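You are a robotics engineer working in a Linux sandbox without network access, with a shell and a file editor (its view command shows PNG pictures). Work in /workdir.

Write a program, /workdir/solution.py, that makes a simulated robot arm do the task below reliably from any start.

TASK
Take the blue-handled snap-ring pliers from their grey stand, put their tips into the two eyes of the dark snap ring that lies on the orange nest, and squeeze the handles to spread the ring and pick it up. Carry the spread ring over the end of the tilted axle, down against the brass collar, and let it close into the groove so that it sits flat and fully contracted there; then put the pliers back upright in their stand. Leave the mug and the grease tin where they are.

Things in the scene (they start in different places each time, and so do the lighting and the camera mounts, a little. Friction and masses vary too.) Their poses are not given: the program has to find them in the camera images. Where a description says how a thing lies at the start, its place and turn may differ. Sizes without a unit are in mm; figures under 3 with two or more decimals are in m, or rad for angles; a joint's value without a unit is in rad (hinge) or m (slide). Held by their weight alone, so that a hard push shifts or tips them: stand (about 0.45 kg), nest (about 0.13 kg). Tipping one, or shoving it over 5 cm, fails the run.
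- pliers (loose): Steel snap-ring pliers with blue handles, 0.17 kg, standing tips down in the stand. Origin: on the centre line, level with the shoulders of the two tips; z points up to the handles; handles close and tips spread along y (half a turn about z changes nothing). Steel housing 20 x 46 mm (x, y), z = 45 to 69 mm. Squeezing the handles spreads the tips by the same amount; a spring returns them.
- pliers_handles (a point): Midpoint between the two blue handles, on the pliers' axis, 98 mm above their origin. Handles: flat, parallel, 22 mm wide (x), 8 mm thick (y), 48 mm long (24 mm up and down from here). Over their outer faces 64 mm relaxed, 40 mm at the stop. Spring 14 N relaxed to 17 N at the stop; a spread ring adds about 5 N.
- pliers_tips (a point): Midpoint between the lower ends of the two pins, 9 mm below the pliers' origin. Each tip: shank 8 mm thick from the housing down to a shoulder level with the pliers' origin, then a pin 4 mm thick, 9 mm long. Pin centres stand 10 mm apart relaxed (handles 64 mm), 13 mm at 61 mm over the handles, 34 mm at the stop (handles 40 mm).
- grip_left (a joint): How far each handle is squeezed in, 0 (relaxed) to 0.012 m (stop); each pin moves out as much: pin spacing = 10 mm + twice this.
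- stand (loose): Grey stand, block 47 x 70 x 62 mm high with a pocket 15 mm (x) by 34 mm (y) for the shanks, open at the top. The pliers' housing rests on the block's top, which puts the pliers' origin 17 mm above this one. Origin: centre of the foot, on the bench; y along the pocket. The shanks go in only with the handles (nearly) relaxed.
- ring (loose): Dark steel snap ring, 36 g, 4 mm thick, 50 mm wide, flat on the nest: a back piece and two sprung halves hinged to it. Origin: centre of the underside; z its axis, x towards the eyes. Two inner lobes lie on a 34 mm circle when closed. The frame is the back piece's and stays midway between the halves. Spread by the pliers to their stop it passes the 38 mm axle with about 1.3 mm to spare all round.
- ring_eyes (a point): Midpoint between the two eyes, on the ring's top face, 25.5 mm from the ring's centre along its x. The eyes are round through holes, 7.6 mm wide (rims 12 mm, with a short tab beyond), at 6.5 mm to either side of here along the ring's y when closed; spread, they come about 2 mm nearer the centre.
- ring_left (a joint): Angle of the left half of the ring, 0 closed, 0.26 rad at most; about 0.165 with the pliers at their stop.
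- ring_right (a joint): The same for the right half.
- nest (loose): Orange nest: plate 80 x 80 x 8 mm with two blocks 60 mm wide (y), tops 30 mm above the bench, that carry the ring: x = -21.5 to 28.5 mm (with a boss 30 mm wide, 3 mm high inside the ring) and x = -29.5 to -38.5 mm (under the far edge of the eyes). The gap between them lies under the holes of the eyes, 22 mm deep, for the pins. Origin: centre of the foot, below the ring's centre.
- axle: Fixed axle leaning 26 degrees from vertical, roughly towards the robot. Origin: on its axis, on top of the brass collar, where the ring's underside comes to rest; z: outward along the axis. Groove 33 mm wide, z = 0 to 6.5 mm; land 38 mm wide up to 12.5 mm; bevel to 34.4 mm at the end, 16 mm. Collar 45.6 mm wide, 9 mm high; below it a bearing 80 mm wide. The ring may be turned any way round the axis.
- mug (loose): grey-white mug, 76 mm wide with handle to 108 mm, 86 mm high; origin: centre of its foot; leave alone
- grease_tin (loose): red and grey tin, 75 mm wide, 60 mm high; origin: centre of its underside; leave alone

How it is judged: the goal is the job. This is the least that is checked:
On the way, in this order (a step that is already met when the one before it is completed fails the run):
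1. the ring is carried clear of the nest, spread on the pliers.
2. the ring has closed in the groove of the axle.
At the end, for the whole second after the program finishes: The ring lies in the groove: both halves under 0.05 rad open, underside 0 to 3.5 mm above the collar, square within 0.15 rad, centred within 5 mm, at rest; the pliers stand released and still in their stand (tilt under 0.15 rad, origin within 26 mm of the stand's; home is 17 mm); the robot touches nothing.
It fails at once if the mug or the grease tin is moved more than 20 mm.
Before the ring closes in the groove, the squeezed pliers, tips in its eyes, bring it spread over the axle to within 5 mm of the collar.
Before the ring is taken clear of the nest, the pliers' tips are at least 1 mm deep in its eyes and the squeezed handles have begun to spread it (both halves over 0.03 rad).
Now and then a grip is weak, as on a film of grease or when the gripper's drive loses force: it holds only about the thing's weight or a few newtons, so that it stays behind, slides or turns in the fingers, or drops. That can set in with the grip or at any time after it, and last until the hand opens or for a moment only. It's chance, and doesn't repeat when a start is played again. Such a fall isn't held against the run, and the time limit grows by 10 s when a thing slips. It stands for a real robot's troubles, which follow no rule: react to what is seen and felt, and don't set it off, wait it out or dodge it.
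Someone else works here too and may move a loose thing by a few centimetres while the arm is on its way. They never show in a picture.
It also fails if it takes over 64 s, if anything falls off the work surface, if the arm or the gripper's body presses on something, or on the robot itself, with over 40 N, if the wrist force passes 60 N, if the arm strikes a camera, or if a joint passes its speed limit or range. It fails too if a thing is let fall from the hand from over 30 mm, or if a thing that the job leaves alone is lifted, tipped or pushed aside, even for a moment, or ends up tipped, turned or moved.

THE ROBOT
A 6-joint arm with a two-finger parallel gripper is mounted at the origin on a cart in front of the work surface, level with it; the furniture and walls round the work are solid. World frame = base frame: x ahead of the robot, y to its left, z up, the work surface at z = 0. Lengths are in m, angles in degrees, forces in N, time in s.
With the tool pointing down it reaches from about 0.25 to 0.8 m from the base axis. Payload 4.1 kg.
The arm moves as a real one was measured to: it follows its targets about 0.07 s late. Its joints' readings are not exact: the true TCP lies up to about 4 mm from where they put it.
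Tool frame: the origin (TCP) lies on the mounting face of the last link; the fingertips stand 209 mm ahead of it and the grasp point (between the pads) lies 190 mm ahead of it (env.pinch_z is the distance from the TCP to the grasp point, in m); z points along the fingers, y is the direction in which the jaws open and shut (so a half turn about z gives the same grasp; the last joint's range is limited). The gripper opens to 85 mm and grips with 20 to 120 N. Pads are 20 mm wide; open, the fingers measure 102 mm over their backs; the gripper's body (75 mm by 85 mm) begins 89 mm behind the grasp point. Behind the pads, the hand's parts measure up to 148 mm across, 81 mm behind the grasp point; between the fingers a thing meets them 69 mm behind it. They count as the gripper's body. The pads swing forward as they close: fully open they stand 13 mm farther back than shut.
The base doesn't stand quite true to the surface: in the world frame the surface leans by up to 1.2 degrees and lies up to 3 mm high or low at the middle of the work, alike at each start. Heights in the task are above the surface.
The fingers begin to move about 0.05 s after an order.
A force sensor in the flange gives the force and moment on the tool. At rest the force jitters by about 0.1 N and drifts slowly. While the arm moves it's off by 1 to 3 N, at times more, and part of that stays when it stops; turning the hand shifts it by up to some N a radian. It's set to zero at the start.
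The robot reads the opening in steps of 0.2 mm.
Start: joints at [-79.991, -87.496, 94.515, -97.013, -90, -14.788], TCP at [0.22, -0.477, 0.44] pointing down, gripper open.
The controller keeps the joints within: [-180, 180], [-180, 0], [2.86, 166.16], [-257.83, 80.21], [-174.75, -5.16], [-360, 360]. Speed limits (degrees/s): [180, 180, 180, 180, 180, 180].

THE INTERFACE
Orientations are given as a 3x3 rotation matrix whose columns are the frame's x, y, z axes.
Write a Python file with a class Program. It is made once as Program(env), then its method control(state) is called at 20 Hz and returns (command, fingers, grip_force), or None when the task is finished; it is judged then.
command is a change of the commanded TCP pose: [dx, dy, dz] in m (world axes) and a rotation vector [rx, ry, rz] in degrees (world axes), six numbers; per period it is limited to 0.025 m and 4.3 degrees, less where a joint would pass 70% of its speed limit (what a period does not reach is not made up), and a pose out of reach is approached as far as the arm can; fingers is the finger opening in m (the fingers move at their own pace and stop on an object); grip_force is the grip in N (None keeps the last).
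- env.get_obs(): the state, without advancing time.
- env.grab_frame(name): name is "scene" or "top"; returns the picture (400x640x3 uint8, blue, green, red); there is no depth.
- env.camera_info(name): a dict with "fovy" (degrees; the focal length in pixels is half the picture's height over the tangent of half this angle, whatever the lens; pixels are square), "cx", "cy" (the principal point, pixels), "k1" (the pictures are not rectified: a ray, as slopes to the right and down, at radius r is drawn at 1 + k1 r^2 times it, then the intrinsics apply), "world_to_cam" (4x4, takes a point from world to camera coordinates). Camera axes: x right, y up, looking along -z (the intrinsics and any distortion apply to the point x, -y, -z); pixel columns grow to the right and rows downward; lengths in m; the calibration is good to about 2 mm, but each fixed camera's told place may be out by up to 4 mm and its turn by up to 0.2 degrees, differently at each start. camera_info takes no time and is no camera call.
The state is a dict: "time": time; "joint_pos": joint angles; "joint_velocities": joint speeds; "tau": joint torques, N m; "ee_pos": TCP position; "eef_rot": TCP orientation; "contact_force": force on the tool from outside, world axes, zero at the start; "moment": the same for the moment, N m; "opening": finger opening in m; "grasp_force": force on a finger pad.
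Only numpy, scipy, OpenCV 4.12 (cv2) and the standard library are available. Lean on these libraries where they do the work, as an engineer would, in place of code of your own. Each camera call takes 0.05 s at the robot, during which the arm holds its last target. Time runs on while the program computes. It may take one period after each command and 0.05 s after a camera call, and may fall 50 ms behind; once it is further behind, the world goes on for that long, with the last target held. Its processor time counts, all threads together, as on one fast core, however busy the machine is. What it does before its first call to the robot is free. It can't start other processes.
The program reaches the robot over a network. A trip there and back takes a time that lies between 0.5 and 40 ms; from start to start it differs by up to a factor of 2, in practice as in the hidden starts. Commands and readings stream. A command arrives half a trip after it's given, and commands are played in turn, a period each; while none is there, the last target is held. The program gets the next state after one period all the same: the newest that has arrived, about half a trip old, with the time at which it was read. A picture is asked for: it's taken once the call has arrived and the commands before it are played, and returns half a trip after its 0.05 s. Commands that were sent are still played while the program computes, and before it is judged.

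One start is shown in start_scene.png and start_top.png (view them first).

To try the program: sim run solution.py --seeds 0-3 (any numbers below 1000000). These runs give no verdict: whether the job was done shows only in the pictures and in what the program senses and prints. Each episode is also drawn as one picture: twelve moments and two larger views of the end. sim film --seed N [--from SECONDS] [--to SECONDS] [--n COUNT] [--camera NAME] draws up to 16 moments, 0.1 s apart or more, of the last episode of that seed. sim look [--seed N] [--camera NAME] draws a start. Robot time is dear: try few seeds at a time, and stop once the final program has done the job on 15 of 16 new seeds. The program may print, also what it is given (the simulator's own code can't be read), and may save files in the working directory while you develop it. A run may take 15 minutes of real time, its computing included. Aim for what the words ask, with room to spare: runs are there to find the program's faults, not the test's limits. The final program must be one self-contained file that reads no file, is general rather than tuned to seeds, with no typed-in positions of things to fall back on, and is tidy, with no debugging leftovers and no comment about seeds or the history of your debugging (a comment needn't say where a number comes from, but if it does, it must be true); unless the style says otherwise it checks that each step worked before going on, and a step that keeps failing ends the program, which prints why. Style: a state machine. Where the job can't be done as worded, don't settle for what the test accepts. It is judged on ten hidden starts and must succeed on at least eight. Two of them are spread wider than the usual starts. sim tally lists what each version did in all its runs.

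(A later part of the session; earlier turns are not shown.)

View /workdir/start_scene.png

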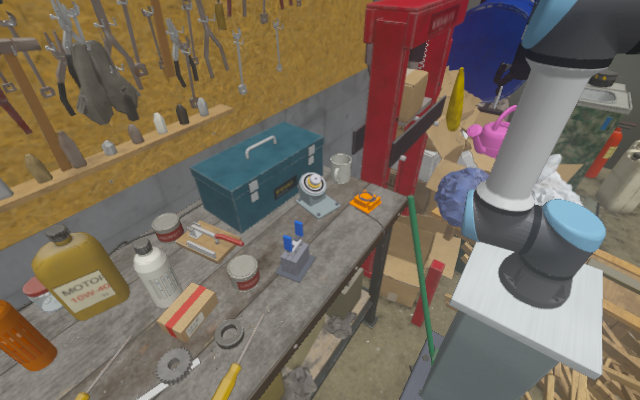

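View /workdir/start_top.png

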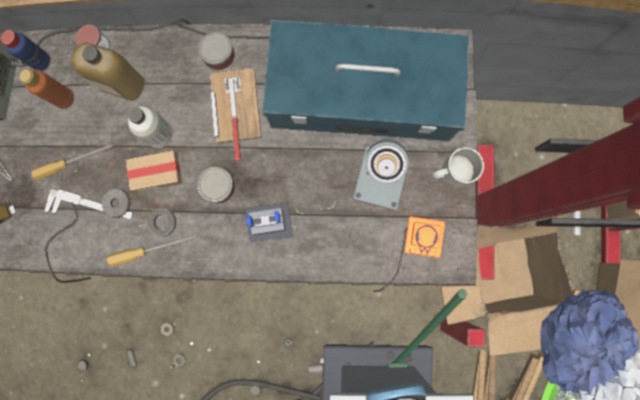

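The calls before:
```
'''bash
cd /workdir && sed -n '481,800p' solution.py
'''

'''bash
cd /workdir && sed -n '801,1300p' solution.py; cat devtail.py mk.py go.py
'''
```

```text
        return jacobian @ self.covariance @ jacobian.T

    def update(self, residual, noise, gate=np.inf):
        """Learn that residual() is zero, unless that lies more than `gate` standard deviations out."""
        error, jacobian = self.linearise(residual)
        information = inv(jacobian @ self.covariance @ jacobian.T + noise)
        if error @ information @ error > gate ** 2:
            return False
        gain = self.covariance @ jacobian.T @ information
        self.x -= gain @ error
        keep = np.eye(len(self.x)) - gain @ jacobian
        self.covariance = keep @ self.covariance @ keep.T + gain @ noise @ gain.T
        return True


def doubt(mm=(0, 0, 0), degrees=(0, 0, 0)):
    return np.r_[np.multiply(mm, MM), np.multiply(degrees, DEG)]


# A shape to fit: where() is its believed pose. The fit slides it across the line of sight
# and turns it about `axes` through the point `height` mm up its z axis.
Body = namedtuple("Body", "shape where height axes")
Sighting = namedtuple("Sighting", "residual noise misfit")

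# The middle of the work surface, which leans a little in the robot's frame.
BENCH = pose((0.55, 0.16, 0.003), np.array([-0.93, 0.28, 0]) * DEG)
FACING_ROBOT = turn(Z, np.pi)
WHOLE_BENCH = (FACING_ROBOT, (180, 360))  # middle and half sizes of the area within reach
LYING_FLAT = shift(z=10.5) @ turn(Y, -np.pi / 2) @ shift(z=-98)  # pliers, from the bench below the handles


class Failure(Exception):
    """The job cannot go on."""


class World:
    """What the program knows of the bench, and the looks that keep it up to date."""
    HANG_DOUBT = doubt((0.6, 0.4, 0.8), (0.5, 2, 0.5))

    def __init__(self, env, arm):
        self.env, self.arm = env, arm
        self.cameras = {"top": Camera(env.camera_info("top"), blur=0.8),
                        "scene": Camera(env.camera_info("scene"), blur=0.55)}
        self.pictures, self.first_pictures = {}, {}
        self.first_pliers = self.first_stand = None
        self.ring_on_nest = True
        self.belief = belief = Belief()
        for name, camera in self.cameras.items():
            belief.reset(name, camera.told_pose, doubt([2.6] * 3, [0.12] * 3))
        belief.reset("joints", SAME, [0.1 * DEG] * 6)
        belief.reset("tool", shift(z=-1.8), doubt((0.6, 0.6, 1)))
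        belief.reset("bench", BENCH, doubt((0, 0, 1.5), (0.25, 0.25, 0)))

    def stand(self):
        return self.belief["bench"] @ self.belief["stand"]

    def parked_pliers(self):
        return self.stand() @ self.belief["parked"]

    def nest(self):
        return self.belief["bench"] @ self.belief["nest"]

    def lying_ring(self):
        return (self.nest() if self.ring_on_nest else self.belief["bench"]) @ self.belief["ring"]

    def fallen_pliers(self):
        return self.belief["bench"] @ self.belief["fallen"] @ LYING_FLAT

    def mount(self):
        return self.belief["bench"] @ self.belief["mount"]

    def axle(self):
        return self.mount() @ AXLE_ON_MOUNT

    def arm_error(self):
        """Takes the TCP pose that the robot reports to the true one, near the present joint angles."""
        joints = self.arm.state["joint_pos"] * DEG
        return flange_pose(joints + self.belief.x[self.belief.slots["joints"]]) @ inv(flange_pose(joints))

    def pads(self):
        return self.arm_error() @ self.arm.tcp @ self.belief["tool"] @ self.arm.pads_on_tcp(self.arm.opening)

    def held_pliers(self):
        return self.pads() @ self.belief["grip"]

    def held_ring(self):
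        return self.held_pliers() @ self.belief["hang"] @ shift(-EYES_SPREAD)

    def tcp_for_pads(self, pads, opening):
        return inv(self.arm_error()) @ pads @ inv(self.belief["tool"] @ self.arm.pads_on_tcp(opening))

    def tcp_for_pliers(self, pliers):
        return self.tcp_for_pads(pliers @ inv(self.belief["grip"]), self.arm.opening)

    def photograph(self, *views):
        for view in views:
            self.pictures[view] = self.env.grab_frame(view).astype(np.float32)
            self.first_pictures.setdefault(view, self.pictures[view])

    def backdrop(self, view):
        """The picture without the arm, at the present exposure."""
        first, now = self.first_pictures[view], self.pictures[view]
        return first * np.median((now[::8, ::8] + 1) / (first[::8, ::8] + 1), axis=(0, 1))

    def sample(self, view, image, points):
        """The image's values where a 2-D array of world points is seen."""
        pixels = self.cameras[view].project(apply(inv(self.belief[view]), points))
        return cv2.remap(image, pixels.astype(np.float32), None, cv2.INTER_LINEAR)

    def search(self, score, points, around, reach, step, yaws):
        """The pose on the bench, from a grid round `around`, at which the points score best."""
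        xs, ys = (np.arange(-r, r + 1, step) * MM for r in reach)
        grid = np.stack(np.meshgrid(xs, ys, [0]), -1).reshape(-1, 1, 3)
        bench, results = self.belief["bench"], []
        for yaw in yaws:
            turned = around @ turn(Z, yaw * DEG)
            scores = score(apply(bench @ turned, points) + grid @ bench[:3, :3].T)
            results.append((scores.max(), pose(grid[scores.argmax(), 0]) @ turned))
        return max(results, key=lambda result: result[0])

    def find(self, name, views, feature, spots, least, around, reach, yaws, twist=45, step=6):
        """Rough pose on the bench of a thing that shows the feature at the weighted spots."""
        maps = {view: blurred(feature(self.pictures[view]), 0.8) for view in views}

        def score(points):
            return sum(self.sample(view, maps[view], points) @ spots[:, 3] for view in views) / len(views)
        _, found = self.search(score, spots[:, :3], around, reach, step, yaws)
        best, found = self.search(score, spots[:, :3], found, (12, 12), 2, range(-twist, twist + 1, 3))
        if best < least:
            raise Failure(f"cannot see the {name}")
        return found

    def sight(self, view, bodies, hidden=(), on_backdrop=False, blurs=(1.2, 0.4)):
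        """Fit the bodies to the latest picture, leaving out what the hidden shapes cover."""
        camera, to_camera = self.cameras[view], inv(self.belief[view])
        starts = [to_camera @ body.where() @ shift(z=body.height) for body in bodies]
        scales = [np.array([-0.5 * T[2, 3] / camera.focal] * 2 + [1.5 * DEG] * len(body.axes))
                  for body, T in zip(bodies, starts)]
        cuts = np.cumsum([len(scale) for scale in scales])

        def pivots(x):
            moves = [part * scale for part, scale in zip(np.split(x, cuts), scales)]
            return [pose((*move[:2], 0)) @ T @ pose(rotvec=move[2:] @ np.reshape(body.axes, (-1, 3)))
                    for body, T, move in zip(bodies, starts, moves)]

        def layout_at(x):
            return [(body.shape, T @ shift(z=-body.height)) for body, T in zip(bodies, pivots(x))]

        def residual(found):
            parts = []
            for body, seen, scale in zip(bodies, found, scales):
                believed = inv(self.belief[view]) @ body.where() @ shift(z=body.height)
                across = believed[:2, 3] * seen[2, 3] / believed[2, 3] - seen[:2, 3]
                twist = np.reshape(body.axes, (-1, 3)) @ rotvec_of(inv(seen) @ believed)
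                parts.append(np.r_[across, twist] / scale)
            return np.concatenate(parts)

        window = Window(camera, self.pictures[view], self.backdrop(view) if on_backdrop else None,
                        layout_at(np.zeros(cuts[-1])), moved(to_camera, hidden))
        fitted, covariance, misfit = window.fit(layout_at, self.belief.spread(partial(residual, starts)), blurs)
        return Sighting(partial(residual, pivots(fitted)), covariance + 0.2 ** 2 * np.eye(cuts[-1]), misfit)

    def learn(self, sighting, gate=np.inf):
        return self.belief.update(sighting.residual, sighting.noise, gate)

    def feel_height(self, thing, frame, height):
        """Learn from a touch that thing() lies `height` mm up the z axis of frame()."""
        self.belief.update(lambda: offset(frame(), thing())[2:] - height, np.array([[0.3 ** 2]]))

    def stand_bodies(self, with_pliers):
        pliers = Body(pliers_shape(RELAXED, False), self.parked_pliers, 90, [Z])
        return [Body(STAND, self.stand, 45, [Z])] + [pliers] * with_pliers

    def nest_bodies(self):
        return [Body(NEST, self.nest, 15, [Z]), Body(ring_shape(0), self.lying_ring, 2, [Z])]

    def gap(self):
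        """The width between the pads, to half a millimetre."""
        return max(round(2 * (self.arm.opening + PAD_YIELD * self.arm.grips())) / 2, STOP)

    def hand_layout(self, with_pliers):
        layout = [(hand_shape(self.gap()), self.pads()), (fingers_shape(self.gap()), self.pads())]
        if with_pliers:
            layout.append((pliers_shape(self.gap()), self.held_pliers()))
        return layout

    def place_stand(self, found):
        if found[0, 0] > 0:
            found = found @ turn(Z, np.pi)
        self.belief.reset("stand", found, doubt((10, 10, 0.1), (0, 0, 10)))
        self.place_pliers()

    def place_pliers(self):
        self.belief.reset("parked", shift(z=PARKED_HEIGHT), doubt((2, 3, 0.1), (0, 0, 4)))

    def place_nest(self, found):
        self.belief.reset("nest", found, doubt((10, 10, 0.1), (0, 0, 10)))
        if self.ring_on_nest:
            self.place_ring(play=0.7)

    def place_ring(self, play):
        self.ring_on_nest = True
        self.belief.reset("ring", shift(z=NEST_HEIGHT), doubt((play, play, 0), (0, 0, 3 * play)))

    def survey(self):
        """Find stand, nest and axle in both cameras while the arm is out of the way."""
        self.photograph(*VIEWS)
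        stand = self.find("pliers", VIEWS, blue, PLIERS_PROBES, 30, *WHOLE_BENCH, range(-80, 81, 20))
        nest = self.find("nest", VIEWS, orange, NEST_PROBES, 40, *WHOLE_BENCH, (-30, 0, 30))
        mount = self.find("axle", ["top"], grey, MOUNT_PROBES, 60, *WHOLE_BENCH, (-25, 0, 25))
        self.place_stand(stand)
        self.belief.reset("mount", mount, doubt((10, 10, 1), (0, 0, 10)))

        def misfit(candidate):
            self.place_nest(candidate)
            return self.sight("top", [Body(NEST_WITH_RING, self.nest, 20, [Z])], blurs=(1.0,)).misfit
        self.place_nest(min((nest @ turn(Z, i * np.pi / 2) for i in range(4)), key=misfit))

        groups = [self.nest_bodies(), self.stand_bodies(True), [Body(MOUNT, self.mount, 75, [Z])]]
        for view in VIEWS:
            groups.sort(key=lambda group: norm(offset(self.belief[view], group[0].where())))
            nearer = []
            for group in groups:
                self.learn(self.sight(view, group, nearer))
                nearer += [(body.shape, body.where()) for body in group]
        self.first_pliers = (pliers_shape(RELAXED, False), self.parked_pliers())
        self.first_stand = self.stand()

    def follow(self, name, found, place, bodies, hidden):
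        """Check a loose thing against its rough new pose; returns how far it has moved, in mm."""
        before = self.belief[name]
        if norm(offset(before, found)) < 10:
            self.belief.loosen(name, doubt((0.2, 0.2, 0), (0, 0, 0.2)))
            if self.learn(self.sight("scene", bodies, hidden), gate=5):
                return 0
        place(found)
        self.learn(self.sight("scene", bodies, hidden, blurs=(2, 1.2, 0.7, 0.4)))
        return separation(before, self.belief[name])

    def follow_parked_pliers(self):
        found = self.find("pliers", ["scene"], blue, PLIERS_PROBES, 30, self.belief["stand"], (72, 72), [0], 15)
        return self.follow("stand", found, self.place_stand, self.stand_bodies(True), self.hand_layout(False))

    def follow_nest(self):
        found = self.find("nest", ["scene"], orange, NEST_PROBES, 40, self.belief["nest"], (72, 72), [0], 30)
        return self.follow("nest", found, self.place_nest, self.nest_bodies(), self.hand_layout(True))

    def follow_empty_nest(self):
        found = self.find("nest", ["scene"], orange, NEST_PROBES, 30, self.belief["nest"], (72, 72), [0], 30)
        hidden = self.hand_layout(True) + [(ring_shape(SPREAD_ANGLE), self.held_ring())]
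        return self.follow("nest", found, self.place_nest, self.nest_bodies()[:1], hidden)

    def follow_empty_stand(self):
        """The stand has no colour of its own, so it is known by how it looked in the first picture."""
        colours = self.sample("scene", self.backdrop("scene"), apply(self.first_stand, STAND_POINTS)[None])

        def score(points):
            return -np.abs(self.sample("scene", self.pictures["scene"], points) - colours).sum(-1).clip(0, 60).mean(-1)
        _, found = self.search(score, STAND_POINTS, self.belief["stand"], (72, 72), 4, [0])
        _, found = self.search(score, STAND_POINTS, found, (8, 8), 2, range(-30, 31, 5))
        return self.follow("stand", found, self.place_stand, self.stand_bodies(False), self.hand_layout(True))

    def sight_hand(self, view, held, blurs=(1.2, 0.4)):
        fingers = Body(fingers_shape(self.gap()), self.pads, 0, [])
        hidden = [(hand_shape(self.gap()), self.pads()), self.first_pliers]
        if not held:
            hidden.append((pliers_shape(RELAXED, False), self.parked_pliers()))
        sighting = self.sight(view, [fingers, *held], hidden, True, blurs)
        sighting.noise[:2, :2] += 0.5 ** 2 * np.eye(2)  # the fingers' model is only rough
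        return sighting

    def watch_fingers(self):
        self.learn(self.sight_hand("scene", [], (2, 1.2, 0.4)), gate=4)

    def note_grasp(self):
        """The fingers have centred the parked pliers and left them otherwise as they stood."""
        self.belief.reset("grip", shift(z=-GRIP_HEIGHT), doubt((5, 0.2, 5), (0.15, 0.3, 0.2)))
        self.belief.update(lambda: offset(self.parked_pliers(), self.held_pliers())[::2], np.diag([1, 0.5]) ** 2)

    def judge(self, views, layouts):
        """A function that counts the pixels which a layout like these leaves unexplained."""
        hidden, windows = [self.hand_layout(False)[0], self.first_pliers], []
        for view in views:
            T = inv(self.belief[view])
            windows.append((T, Window(self.cameras[view], self.pictures[view], self.backdrop(view),
                                      moved(T, sum(layouts, [])), moved(T, hidden), fine=3)))
        return lambda layout: sum(window.unexplained(moved(T, layout)) for T, window in windows)

    def better_pose(self, views, layout_for, believed, others, doubts):
        """A pose near one of the others that explains the pictures clearly better, or None.

        It may slide, by about `doubts` mm, and turn in its x-z plane."""
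        unexplained = self.judge(views, [layout_for(T) for T in (believed, *others)])

        def varied(x, start):
            return shift(x[0], 0, x[1]) @ turn(Y, x[2] * DEG) @ start

        def cost(T):
            slide = (T @ inv(believed))[:3:2, 3] / MM
            return unexplained(layout_for(T)) + np.sum((slide / doubts) ** 2)
        present, costs = cost(believed), [cost(T) for T in others]
        options = {"initial_simplex": 4 * np.eye(4, 3) - 1, "xatol": 0.4, "fatol": 3, "maxfev": 45}
        found, least = None, 0.93 * present - 5
        for i in np.argsort(costs)[:2]:
            if costs[i] < 1.1 * present:
                result = minimize(lambda x: cost(varied(x, others[i])), np.zeros(3),
                                  method="Nelder-Mead", options=options)
                if result.fun < least:
                    found, least = varied(result.x, others[i]), result.fun
        return found

    def watch_pliers(self, views, with_ring):
        """Measure the pliers in the fingers; returns how far they have slipped, in mm."""
        self.belief.loosen("grip", doubt((0.15, 0.05, 0.15), (0, 0.1, 0)))
        earlier, shape = deepcopy(self.belief), pliers_shape(self.gap())
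        before, held = earlier["grip"], [Body(shape, self.held_pliers, 60, [Y])]
        agrees = all(self.learn(self.sight_hand(view, held), gate=5) for view in views)

        # A fit can settle on the wrong edges, so it is also compared with slid and turned grips.
        pads, load = self.pads(), [(shape, SAME)]
```

```text
        if with_ring:
            load.append((ring_shape(SPREAD_ANGLE), inv(self.held_pliers()) @ self.held_ring()))
        others = [shift(z=z) @ turn(Y, angle * DEG) @ before
                  for z in range(-28, 8, 7) for angle in range(-36, 25, 6) if z or angle]
        found = self.better_pose(views, lambda grip: [(fingers_shape(self.gap()), pads), *moved(pads @ grip, load)],
                                 self.belief["grip"], others, (1, 8))
        if found is None and agrees:
            return 0
        self.belief = earlier
        self.belief.reset("grip", before if found is None else found, doubt((1.5, 0.3, 1.5), (0.15, 1.5, 0.2)))
        for view in views:
            self.learn(self.sight_hand(view, held), gate=5)
        return separation(before, self.belief["grip"])

    def watch_ring(self):
        """Measure the ring on the pins; returns whether it is there."""
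        shape, hand, pliers = ring_shape(SPREAD_ANGLE), self.hand_layout(True), self.held_pliers()

        def layout_for(hang):
            return [*hand[1:], (shape, pliers @ hang @ shift(-EYES_SPREAD))]
        drooping = [self.belief["hang"] @ turn(Y, angle * DEG) for angle in (10, -10, -20, -30)]
        found = self.better_pose(VIEWS, layout_for, self.belief["hang"], drooping, (0.3, 1))
        if found is not None and separation(self.belief["hang"], found) > 7:
            self.belief.reset("hang", found, self.HANG_DOUBT)
        body = Body(shape, self.held_ring, 2, [Y])
        for view in VIEWS:
            self.learn(self.sight(view, [body], [*hand, self.first_pliers], on_backdrop=True), gate=5)
        layout = layout_for(self.belief["hang"])
        unexplained = self.judge(VIEWS, [layout])
        return unexplained(layout[:-1]) - unexplained(layout) > 60

    def note_pickup(self, depth):
        """The ring's underside hangs `depth` mm below the pliers' shoulders."""
        self.belief.reset("hang", shift(z=-depth), self.HANG_DOUBT)

    def ring_is_on_axle(self):
        """The ring's back shows dark against the collar and the bearing."""
        darkening = grey(self.backdrop("top") - self.pictures["top"])
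        return self.sample("top", darkening, apply(self.axle(), RING_BACK_POINTS)[None]).mean() > 12

    def locate_ring(self):
        """Find the ring anew, on the nest or flat on the bench."""
        self.follow_nest()
        back = apply(self.nest() @ shift(z=NEST_HEIGHT), RING_BACK_POINTS)
        shades = self.sample("top", grey(self.pictures["top"]), back + MM * np.c_[circle(2, 8), [0] * 8][:, None])
        boss = self.sample("top", grey(self.pictures["top"]), apply(self.nest(), NEST_HEIGHT * MM * Z)[None, None])
        if shades.mean(-1).min() < boss.item() - 25:
            self.place_ring(play=2)
            self.learn(self.sight("top", self.nest_bodies()))
            return
        backdrop = self.backdrop("top")
        found = self.find("ring", ["top"], lambda picture: grey(backdrop - picture).clip(0, 20),
                          FALLEN_RING_PROBES, 8, *WHOLE_BENCH, [0], twist=180, step=3)
        self.ring_on_nest = False
        self.belief.reset("ring", found, doubt((5, 5, 0.3), (0, 0, 10)))
        self.learn(self.sight("top", [Body(ring_shape(0), self.lying_ring, 2, [Z])], on_backdrop=True))

    def pliers_are_parked(self):
        around = [shift(x, y) for x in (-3, 0, 3) for y in range(-8, 9, 2)]
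        points = np.array([apply(self.stand() @ T, PLIERS_PROBES[:, :3]) for T in around])
        return self.sample("scene", blue(self.pictures["scene"]), points).mean(-1).max() > 22

    def locate_fallen_pliers(self):
        found = self.find("pliers lying flat on the bench", ["top"], blue, FALLEN_PLIERS_PROBES, 33,
                          *WHOLE_BENCH, range(0, 180, 20))
        change = np.abs(self.pictures["top"] - self.backdrop("top")).max(-1).clip(0, 25)

        def housing_shows(T):
            return self.sample("top", change, apply(self.belief["bench"] @ T @ LYING_FLAT, HOUSING_POINTS)[None]).sum()
        found = max((found @ side for side in BOTH_SIDES), key=housing_shows)
        self.belief.reset("fallen", found, doubt((5, 5, 1), (0, 0, 10)))
        body = Body(pliers_shape(RELAXED), self.fallen_pliers, 70, [X])
        if not all(self.learn(self.sight(view, [body], on_backdrop=True), gate=6) for view in VIEWS):
            raise Failure("the fallen pliers do not lie flat on the bench")


# ---------------------------------------------------------------- motion

class Arm:
    """The robot's readings and targets. Its motions are generators that yield once a period."""

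    def __init__(self, env):
        self.pinch = env.pinch_z / MM
        self.wrenches = deque(maxlen=4)
        self.read(env.get_obs())
        self.target = self.sent = self.tcp
        self.fingers = OPEN

    def read(self, state):
        self.state = state
        self.tcp = pose(state["ee_pos"])
        self.tcp[:3, :3] = state["eef_rot"]
        self.opening = state["opening"] / MM
        self.wrenches.append(np.r_[state["contact_force"], state["moment"]])

    def command(self):
        step = difference(self.target, self.sent)
        step /= max(1, norm(step[:3]) / 0.024, norm(step[3:]) / (4.2 * DEG))
        self.sent = displaced(self.sent, step)
        return np.r_[step[:3], step[3:] / DEG], self.fingers * MM, GRIP_FORCE

    def grips(self):
        return self.state["grasp_force"] > 5

    def pads_on_tcp(self, opening):
        return shift(z=self.pinch - pad_setback(opening)) @ turn(Y, np.pi)

    def wait(self, seconds=0.25):
        for _ in range(round(seconds / PERIOD)):
            yield

    def move(self, *goals, speed=0.4, acceleration=1.2):
        """Run through the TCP poses, rounding the corners, and come to rest."""
        start = self.target
        legs = [difference(b, a) for a, b in zip((start, *goals), goals)]
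        lengths = np.array([max(norm(leg[:3]), 0.35 * norm(leg[3:])) for leg in legs])
        durations = np.maximum(np.pi / 2 * lengths / speed, np.pi * np.sqrt(lengths / 2 / acceleration)) + PERIOD
        overlaps = 0.35 * np.minimum(durations[:-1], durations[1:])
        begins = np.r_[0, np.cumsum(durations[:-1] - overlaps)]
        for time in np.arange(PERIOD, begins[-1] + durations[-1] + PERIOD, PERIOD):
            self.target = start
            for leg, phase in zip(legs, np.clip((time - begins) / durations, 0, 1)):
                self.target = displaced(self.target, leg * (1 - np.cos(np.pi * phase)) / 2)
            yield
        yield from self.wait()
        if separation(self.tcp, self.target) > 3:  # the controller cut a step short
            yield from self.wait()
            self.sent = self.tcp
            yield from self.wait(0.5)

    def squeeze(self, opening, rate):
        """Move the fingers at `rate` mm/s while the arm makes up for the swing of the pads.

        Returns the openings and pad forces met on the way."""
        pads, record = self.target @ self.pads_on_tcp(self.fingers), []
        steps = int(abs(opening - self.fingers) / rate / PERIOD) + 1
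        for self.fingers in [*np.linspace(self.fingers, opening, steps + 1)[1:], *[opening] * 4]:
            self.target = pads @ inv(self.pads_on_tcp(self.fingers))
            yield
            record.append((self.opening, self.state["grasp_force"]))
        return np.array(record)

    def advance(self, distance, speed, limit, give=0.0):
        """Go up to `distance` mm along `speed` (mm/s) until `limit` N resist; returns whether they did.

        Side forces at the tips, read from the moment, move the hand `give` mm/s per N."""
        rest, direction = np.mean(self.wrenches, axis=0), speed / norm(speed)
        steps = max(int(np.ceil(distance / norm(speed) / PERIOD)), 1)
        for i in range(steps + 3):
            force, moment = np.split(self.wrenches[-1] - rest, 2)
            if -force @ direction > limit:
                lead = (self.target[:3, 3] - self.tcp[:3, 3]) @ direction
                self.target = pose(-direction * lead) @ self.target
                yield from self.wait()
                return True
            side = np.cross(moment, direction) / 0.38
            side *= max(0, 1 - 0.15 / (norm(side) + 1e-9))
            step = direction * distance / steps * (i < steps) + np.clip(give * side, -6, 6) * PERIOD
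            self.target = pose(step * MM) @ self.target
            yield
        return False


# ---------------------------------------------------------------- the job

class Dropped(Exception):
    """The pliers have left the fingers."""


class Program:
    """State machine: each state is a generator that yields once a period and returns the next state."""
    MAX_VISITS = 8
    OUT_OF_SIGHT = pose((0.3, -0.17, 0.47), X * np.pi)  # a TCP pose that leaves both views of the bench free
    MOVED = 3.0     # mm: a loose thing that has moved this far is approached anew
    SLIPPED = 4.0   # mm: pliers that have slipped this far are not held well enough
    # Where to try the pins, in mm from the eyes as seen; by touch they lie a little farther out.
    TRIES = (0.8, 0) + np.r_[[(0, 0)], circle(2, 6)[[0, 3, 1, 4, 2, 5]], circle(4, 12)[np.arange(12) * 5 % 12]]

    def __init__(self, env):
        self.arm = Arm(env)
        self.world = World(env, self.arm)
        self.machine = self.run()
        self.holding = self.ring_fitted = False
        self.tries = self.slips = 0

    def control(self, state):
        self.arm.read(state)
        try:
            if self.holding and state["grasp_force"] < 0.5:
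                self.holding = False
                self.machine.throw(Dropped)
            else:
                next(self.machine)
        except StopIteration:
            return None
        return self.arm.command()

    def run(self):
        state, visits = self.survey, Counter()
        while state:
            visits[state] += 1
            try:
                if visits[state] > self.MAX_VISITS:
                    raise Failure("the step keeps failing")
                state = yield from state()
            except Dropped:
                state = self.search_bench
            except Failure as failure:
                print(f"Stopped in {state.__name__}: {failure}")
                return
        print("Done: the ring is in the groove and the pliers are back in their stand")

    # Poses and motions that the states share.

    def carry(self, *goals, **pace):
        """Take the held pliers through these poses."""
        yield from self.arm.move(*map(self.world.tcp_for_pliers, goals), **pace)

    def travel(self, goal):
        """Carry the pliers to a pose by a way that clears everything on the bench."""
        way = [self.world.held_pliers()]
        if norm((goal - way[0])[:2, 3]) > 40 * MM:
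            for T in (way[0], goal):
                rise = TRAVEL_HEIGHT - offset(self.world.belief["bench"], T)[2]
                way += [shift(z=rise) @ T] * bool(rise > 5)
        yield from self.carry(*way[1:], goal)

    def viewpoint(self):
        """In front of the axle and leaning like it, the held ring shows in both cameras."""
        return self.world.axle() @ shift(62, 0, 80)

    def around_handles(self, above):
        return self.world.tcp_for_pads(self.world.parked_pliers() @ shift(z=GRIP_HEIGHT + above), OPEN)

    def over_eyes(self, clearance):
        return self.world.lying_ring() @ shift(EYES_CLOSED, 0, RING_THICKNESS + PIN_LENGTH + clearance)

    def bare_pin(self):
        """How much of a fully entered pin stays above the lying ring."""
        return 0 if self.world.ring_on_nest else PIN_LENGTH - RING_THICKNESS

    def over_pocket(self, clearance):
        return self.world.stand() @ shift(z=STAND_HEIGHT + PIN_LENGTH + clearance)

    def ring_over(self, frame, height):
        """The pose of the pliers that puts the held ring on the frame's axis."""
        return frame @ shift(z=height) @ inv(self.world.held_ring()) @ self.world.held_pliers()

    def pliers_slipped(self, *views):
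        """Takes new pictures."""
        self.world.photograph(*views)
        return self.world.watch_pliers(views, with_ring=self.arm.fingers == CLAMP) > self.SLIPPED

    def after_slip_with_ring(self):
        """One small slip is allowed for; a large or a second one calls for a new grip."""
        self.slips += 1
        small = separation(shift(z=-GRIP_HEIGHT), self.world.belief["grip"]) < 25
        return self.inspect_ring if small and self.slips == 1 else self.return_ring

    @staticmethod
    def ring_resists(record, low, high):
        """Whether the pads felt more than the pliers' own spring between two openings."""
        opening, force = record[(record[:, 0] > low) & (record[:, 0] < high)].T
        spring = np.interp(opening + PAD_YIELD, (STOP, RELAXED), (17, 14))
        return len(force) > 0 and np.median(force - spring) > 0.8

    # The states.

    def survey(self):
        self.world.survey()
        yield
        return self.approach_pliers

    def approach_pliers(self):
        goal = self.around_handles(above=80)
        inward = 0.36 / norm(goal[:2, 3]) - 1  # swing round close to the base, clear of the furniture
        yield from self.arm.move(pose((*goal[:2, 3] * inward, 0.03)) @ goal, goal, speed=0.45)
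        return self.reach_for_pliers

    def reach_for_pliers(self):
        world = self.world
        world.photograph("scene")
        if world.follow_parked_pliers() > self.MOVED:
            yield from self.arm.move(self.around_handles(above=80))
            return self.reach_for_pliers
        world.watch_fingers()
        yield from self.arm.move(self.around_handles(above=60), self.around_handles(above=0))
        return self.take_pliers

    def take_pliers(self):
        world, arm = self.world, self.arm
        yield from arm.squeeze(HOLD, rate=35)
        if not arm.grips() or arm.opening > RELAXED:
            return self.let_go
        world.note_grasp()
        self.holding = True
        yield from self.carry(world.held_pliers() @ shift(z=TRAVEL_HEIGHT - PARKED_HEIGHT))
        return self.park_pliers if self.pliers_slipped("scene") else self.inspect_pliers

    def inspect_pliers(self):
        """Above the middle of the work and leaning far over, the pliers show well from the top."""
        yield from self.carry(BENCH @ shift(z=TRAVEL_HEIGHT + 10) @ FACING_ROBOT @ turn(Y, 45 * DEG))
        return self.park_pliers if self.pliers_slipped(*VIEWS) else self.approach_ring

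    def approach_ring(self):
        yield from self.travel(self.over_eyes(25))
        if self.pliers_slipped("scene"):
            return self.park_pliers
        if self.world.ring_on_nest and self.world.follow_nest() > self.MOVED:
            self.tries = 0
            return self.approach_ring
        return self.enter_eyes

    def enter_eyes(self):
        """Lower the pins as far as they go into the eyes; a stop any higher is a miss."""
        world, arm = self.world, self.arm
        way_up = []
        for _ in range(4):
            if self.tries == len(self.TRIES):
                raise Failure("the pins do not find the eyes")
            yield from self.carry(*way_up, self.over_eyes(2.5) @ shift(*self.TRIES[self.tries]))
            self.tries += 1
            touched = yield from arm.advance(15, -8 * world.lying_ring()[:3, 2], limit=2.5, give=2)
            shoulders = offset(world.lying_ring(), world.held_pliers())[2] - RING_THICKNESS
            if touched and shoulders < self.bare_pin() + 2:
                world.feel_height(world.held_pliers, world.lying_ring, RING_THICKNESS + self.bare_pin())
                return self.spread_ring
            if touched and self.tries == 1 and abs(shoulders - PIN_LENGTH) < 2:
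                world.feel_height(world.held_pliers, world.lying_ring, RING_THICKNESS + PIN_LENGTH - 0.2)
            way_up = [world.held_pliers() @ shift(z=PIN_LENGTH + 2.5 - shoulders)]
            if not touched:
                break
        yield from self.carry(*way_up)
        world.belief.loosen("ring", doubt((0.5, 0.5, 0), (0, 0, 1)))
        return self.approach_ring

    def spread_ring(self):
        world, arm = self.world, self.arm
        arm.target = shift(z=0.2) @ arm.target
        record = yield from arm.squeeze(CLAMP, rate=25)
        if not self.ring_resists(record, 42, 50):
            return self.leave_ring
        self.tries = self.slips = 0
        world.note_pickup(RING_THICKNESS + self.bare_pin() + 0.2)
        return self.inspect_ring

    def inspect_ring(self):
        world = self.world
        yield from self.travel(self.viewpoint())
        slipped = self.pliers_slipped(*VIEWS)
        if not world.watch_ring():
            return self.search_bench
        if slipped:
            return self.after_slip_with_ring()
        yield from self.carry(self.ring_over(world.axle(), 45), self.ring_over(world.axle(), AXLE_LENGTH + 8))
        return self.seat_ring

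    def seat_ring(self):
        world, arm = self.world, self.arm
        if self.pliers_slipped(*VIEWS):
            yield from self.carry(world.held_pliers() @ shift(z=30))
            return self.after_slip_with_ring()
        yield from self.carry(self.ring_over(world.axle(), AXLE_LENGTH + 2))
        touched = yield from arm.advance(AXLE_LENGTH + 12, -9 * world.axle()[:3, 2], limit=4, give=2)
        height = offset(world.axle(), world.held_ring())[2]
        if touched and height < 1.5:
            return self.release_ring
        yield from self.carry(world.held_pliers() @ shift(z=AXLE_LENGTH + 8 - height), speed=0.03)
        world.belief.loosen("hang", world.HANG_DOUBT)
        return self.inspect_ring

    def release_ring(self):
        """A ring caught on the land stops following the pins early; in the groove it closes fully."""
        world, arm = self.world, self.arm
        arm.target = arm.target @ shift(z=-0.6)  # unload the ring, so that it closes freely
        record = yield from arm.squeeze(HOLD, rate=25)
        if not self.ring_resists(record, 49, 52.5):
            yield from arm.squeeze(CLAMP, rate=25)
            yield from arm.advance(5, -6 * world.axle()[:3, 2], limit=6, give=2)
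            return self.release_ring
        yield from self.carry(world.held_pliers() @ shift(z=PIN_LENGTH + 5), speed=0.04)
        yield from self.carry(world.held_pliers() @ shift(15, 0, 55))
        world.photograph("top")
        if not world.ring_is_on_axle():
            raise Failure("the ring has not stayed in the groove")
        self.ring_fitted = True
        return self.park_pliers

    def park_pliers(self):
        world, arm = self.world, self.arm
        yield from self.travel(self.over_pocket(60))
        slipped = self.pliers_slipped("scene")
        if world.follow_empty_stand() > self.MOVED or slipped:
            return self.park_pliers
        yield from self.carry(self.over_pocket(5))
        for distance, speed, limit in ((12, 15, 4), (43, 45, 6), (12, 9, 2.5)):
            if (yield from arm.advance(distance, -speed * world.stand()[:3, 2], limit, give=2)):
                break
        if offset(world.stand(), world.held_pliers())[2] > PARKED_HEIGHT + 12:
            yield from arm.move(shift(z=55) @ arm.target)
            return self.park_pliers
        return self.let_go

    def let_go(self):
        world, arm = self.world, self.arm
        self.holding = False
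        yield from arm.squeeze(OPEN, rate=50)
        world.place_pliers()
        yield from arm.move(arm.target @ shift(z=-70), self.around_handles(above=80))
        world.photograph("scene")
        if not world.pliers_are_parked():
            return self.search_bench
        return None if self.ring_fitted else self.reach_for_pliers

    # Recoveries. A weak grip is renewed in the stand, so a held ring goes back on the nest first.

    def return_ring(self):
        world = self.world
        yield from self.travel(self.ring_over(world.nest(), NEST_HEIGHT + 70))
        slipped = self.pliers_slipped("scene")
        if world.follow_empty_nest() > self.MOVED or slipped:
            return self.return_ring
        yield from self.carry(self.ring_over(world.nest(), NEST_HEIGHT + 25))
        yield from self.arm.advance(40, -18 * world.nest()[:3, 2], limit=4, give=2)
        return self.leave_ring

    def leave_ring(self):
        yield from self.arm.squeeze(HOLD, rate=25)
        yield from self.arm.move(shift(z=15) @ self.arm.target, speed=0.03)
        return self.search_bench

    def search_bench(self):
        """Something is out of place: stand back and see where ring and pliers are."""
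        world, arm = self.world, self.arm
        arm.fingers = HOLD if self.holding else OPEN
        yield from arm.wait()
        yield from arm.move(shift(z=60) @ arm.target, self.OUT_OF_SIGHT)
        world.photograph(*VIEWS)
        if not self.ring_fitted:
            world.locate_ring()
            self.tries = 0
        if self.holding:
            return self.park_pliers
        world.follow_empty_stand()
        if not world.pliers_are_parked():
            return self.pick_up_pliers
        world.place_pliers()
        return None if self.ring_fitted else self.approach_pliers

    def pick_up_pliers(self):
        """Take the fallen pliers with the hand at 45 degrees, so that it can also hold them upright."""
        world, arm = self.world, self.arm
        world.locate_fallen_pliers()
        # At the stand the hand will lean towards the robot, or away from it if there is no room.
        side = SAME if norm(world.stand()[:2, 3]) > 0.56 else turn(Z, np.pi)
        pads = world.fallen_pliers() @ shift(12.5, 0, 103) @ turn(Y, 45 * DEG) @ side
        hand = apply(pads, np.r_[hand_shape(OPEN).points, fingers_shape(OPEN).points])
        for shape, T in ((STAND, world.stand()), (NEST, world.nest()), (MOUNT, world.mount())):
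            if shape.meets(apply(inv(T), hand)):
                raise Failure("there is no room for the hand round the fallen pliers")
        if not 0.25 < norm((pads @ shift(z=290))[:2, 3]) < 0.8:
            raise Failure("the fallen pliers lie out of reach")

        def upright_above(T):
            y = T[:3, 1]
            return world.tcp_for_pads(pose((*T[:2, 3], 0.26), Z * np.arctan2(-y[0], y[1])), OPEN)
        yield from arm.move(upright_above(pads), *(world.tcp_for_pads(shift(z=z) @ pads, OPEN) for z in (130, 30)))
        if (yield from arm.advance(30, -30 * Z, limit=6)):
            raise Failure("something is in the way of the fingers")
        yield from arm.squeeze(HOLD, rate=35)
        if not arm.grips() or arm.opening > RELAXED:
            return self.search_bench
        world.belief.reset("grip", inv(pads) @ world.fallen_pliers() @ side, doubt((2, 0.3, 2), (0.2, 2, 0.2)))
        self.holding = True
        yield from arm.move(shift(z=120) @ arm.target, upright_above(pads),
                            upright_above(self.over_pocket(60) @ inv(world.belief["grip"])))
        return self.park_pliers

# ---- dev wrapper
import pickle, time, copy, inspect, traceback, functools
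np.set_printoptions(precision=2,suppress=True,linewidth=200)
_L=dict(log=[],tiles=[],pics=[],txt=[]); _S={'tag':'','p':None}
def _say(*a):
    _L['txt'].append('%5.1f '%_S['p'].arm.state['time']+' '.join(str(x) for x in a))
_print=print
def print(*a): _say('PRINT',*a); _print(*a)
_fit=Window.fit
def fit(s,layout_at,count,blurs):
    t=time.process_time(); r=_fit(s,layout_at,count,blurs); t=time.process_time()-t
    c=s.cover(layout_at(r[0])); d=s.painter(c,s.visible.astype(np.float32),s.background(c))(c)*(.4+.6*s.visible[...,None])
    _L['tiles'].append((_S['tag'],s.seen.astype(np.uint8),d.clip(0,255).astype(np.uint8)))
    _say('   fit#%d'%(len(_L['tiles'])-1),'top' if s.camera.blur>.6 else 'scn',r[0],'sd',np.sqrt(np.diag(r[1])),'mis',np.array(r[2:]),'%.2fs'%t); return r
Window.fit=fit
_up=Belief.update
def up(s,res,noise,gate=np.inf):
    a=res(); r=_up(s,res,noise,gate); _L['txt'][-1]+=(' | %s'%a if len(a)==1 else '')+' -> %s %s'%(res(),'' if r else 'GATED'); return r
Belief.update=up
_se=World.search
def se(s,*a):
    t=time.process_time(); r=_se(s,*a); _say('   search %.1f'%r[0],r[1][:3,3]*1e3,'%.0f'%(np.arctan2(r[1][1,0],r[1][0,0])/DEG),'%.2fs'%(time.process_time()-t)); return r
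World.search=se
_ph=World.photograph
def ph(s,*v):
    _ph(s,*v); _L['pics'].append((_S['tag'],s.arm.state,{k:s.pictures[k].astype(np.uint8) for k in v},copy.deepcopy(s.belief.__dict__)))
World.photograph=ph
def _six(T): return np.r_[T[:3,3]*1e3,rotvec_of(T)/DEG]
_adv=Arm.advance
def adv(s,*a,**k):
    r=yield from _adv(s,*a,**k); w=_S['p'].world; t=_S['tag']
    if 'grip' in w.belief.slots:
        _say('  ADV',r,_six(inv(w.lying_ring())@w.held_pliers()) if 'eyes' in t else _six(inv(w.axle())@w.held_ring()) if 'seat' in t or 'release' in t else _six(inv(w.stand())@w.held_pliers()))
    return r
Arm.advance=adv
def _wrap(n,f):
    @functools.wraps(f)
    def g(s):
        _S['tag']=n; b=s.world.belief
        _say('STATE',n,*[(k+str(_six(b[k]))) for k in('grip','hang') if k in b.slots])
        return (yield from f(s))
    return g
for _n,_f in list(vars(Program).items()):
    if inspect.isgeneratorfunction(_f) and _n!='run' and len(inspect.signature(_f).parameters)==1: setattr(Program,_n,_wrap(_n,_f))
_P=Program
class Program(_P):
    def control(s,st):
        _S['p']=s
        try: r=_P.control(s,st)
        except Exception: print(traceback.format_exc()); r=None
        if r is not None and '_hook' in globals(): r=_hook(s,st,r)
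        _L['log'].append((_S['tag'],st,s.arm.target,s.arm.fingers))
        if r is None or len(_L['log'])%60==0:
            e=s.world.env; b=s.world.belief; key='%.6f'%e.camera_info('top')['world_to_cam'][0][3]
            if r is None:
                _S['tag']='end'; s.world.photograph('top','scene')
                _say('END bench',_six(b['bench']),'joints',b.x[b.slots['joints']]/DEG,'mount',_six(b['mount'])[:3] if 'mount' in b.slots else '')
            if 'info' not in _L: _print('KEY',key)
            _L['info']={n:e.camera_info(n) for n in('top','scene')}
            pickle.dump(_L,open('data/k_%s.pkl'%key,'wb'))
        return r
def _spy(n):
    f=getattr(World,n)
    def g(s,*a,**k):
        t=time.process_time(); r=f(s,*a,**k); _say('  =',n,_six(r) if isinstance(r,np.ndarray) else r,'%.2fs'%(time.process_time()-t)); return r
    setattr(World,n,g)
for _n in('watch_pliers','follow','watch_ring','ring_is_on_axle'):_spy(_n)
import pickle,sys
F=eval(sys.argv[1]);K=['%.5f'%pickle.load(open(f'data/r{s}.pkl','rb'))['info']['top']['world_to_cam'][0][3] for s in F]
open('x_f.py','w').write(f'KEYS={K}\nFAULTS={list(F.values())}\n'+open('x_fault.py').read())
import sys,subprocess,re,os,pickle
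extra=open(sys.argv[2]).read() if len(sys.argv)>2 else ''
open('dev.py','w').write(open('solution.py').read()+open('devtail.py').read()+extra)
o=subprocess.run(['sim','run','dev.py','--seeds',sys.argv[1]],capture_output=True,text=True);o=o.stdout+o.stderr
for l in o.splitlines():
    m=re.match(r'seed (\d+):',l)
    if m:seed=m[1]
    if 'KEY' in l: os.replace('data/k_%s.pkl'%l.split()[1],f'data/r{seed}.pkl')
    elif 'printed:' not in l: print(l)
```

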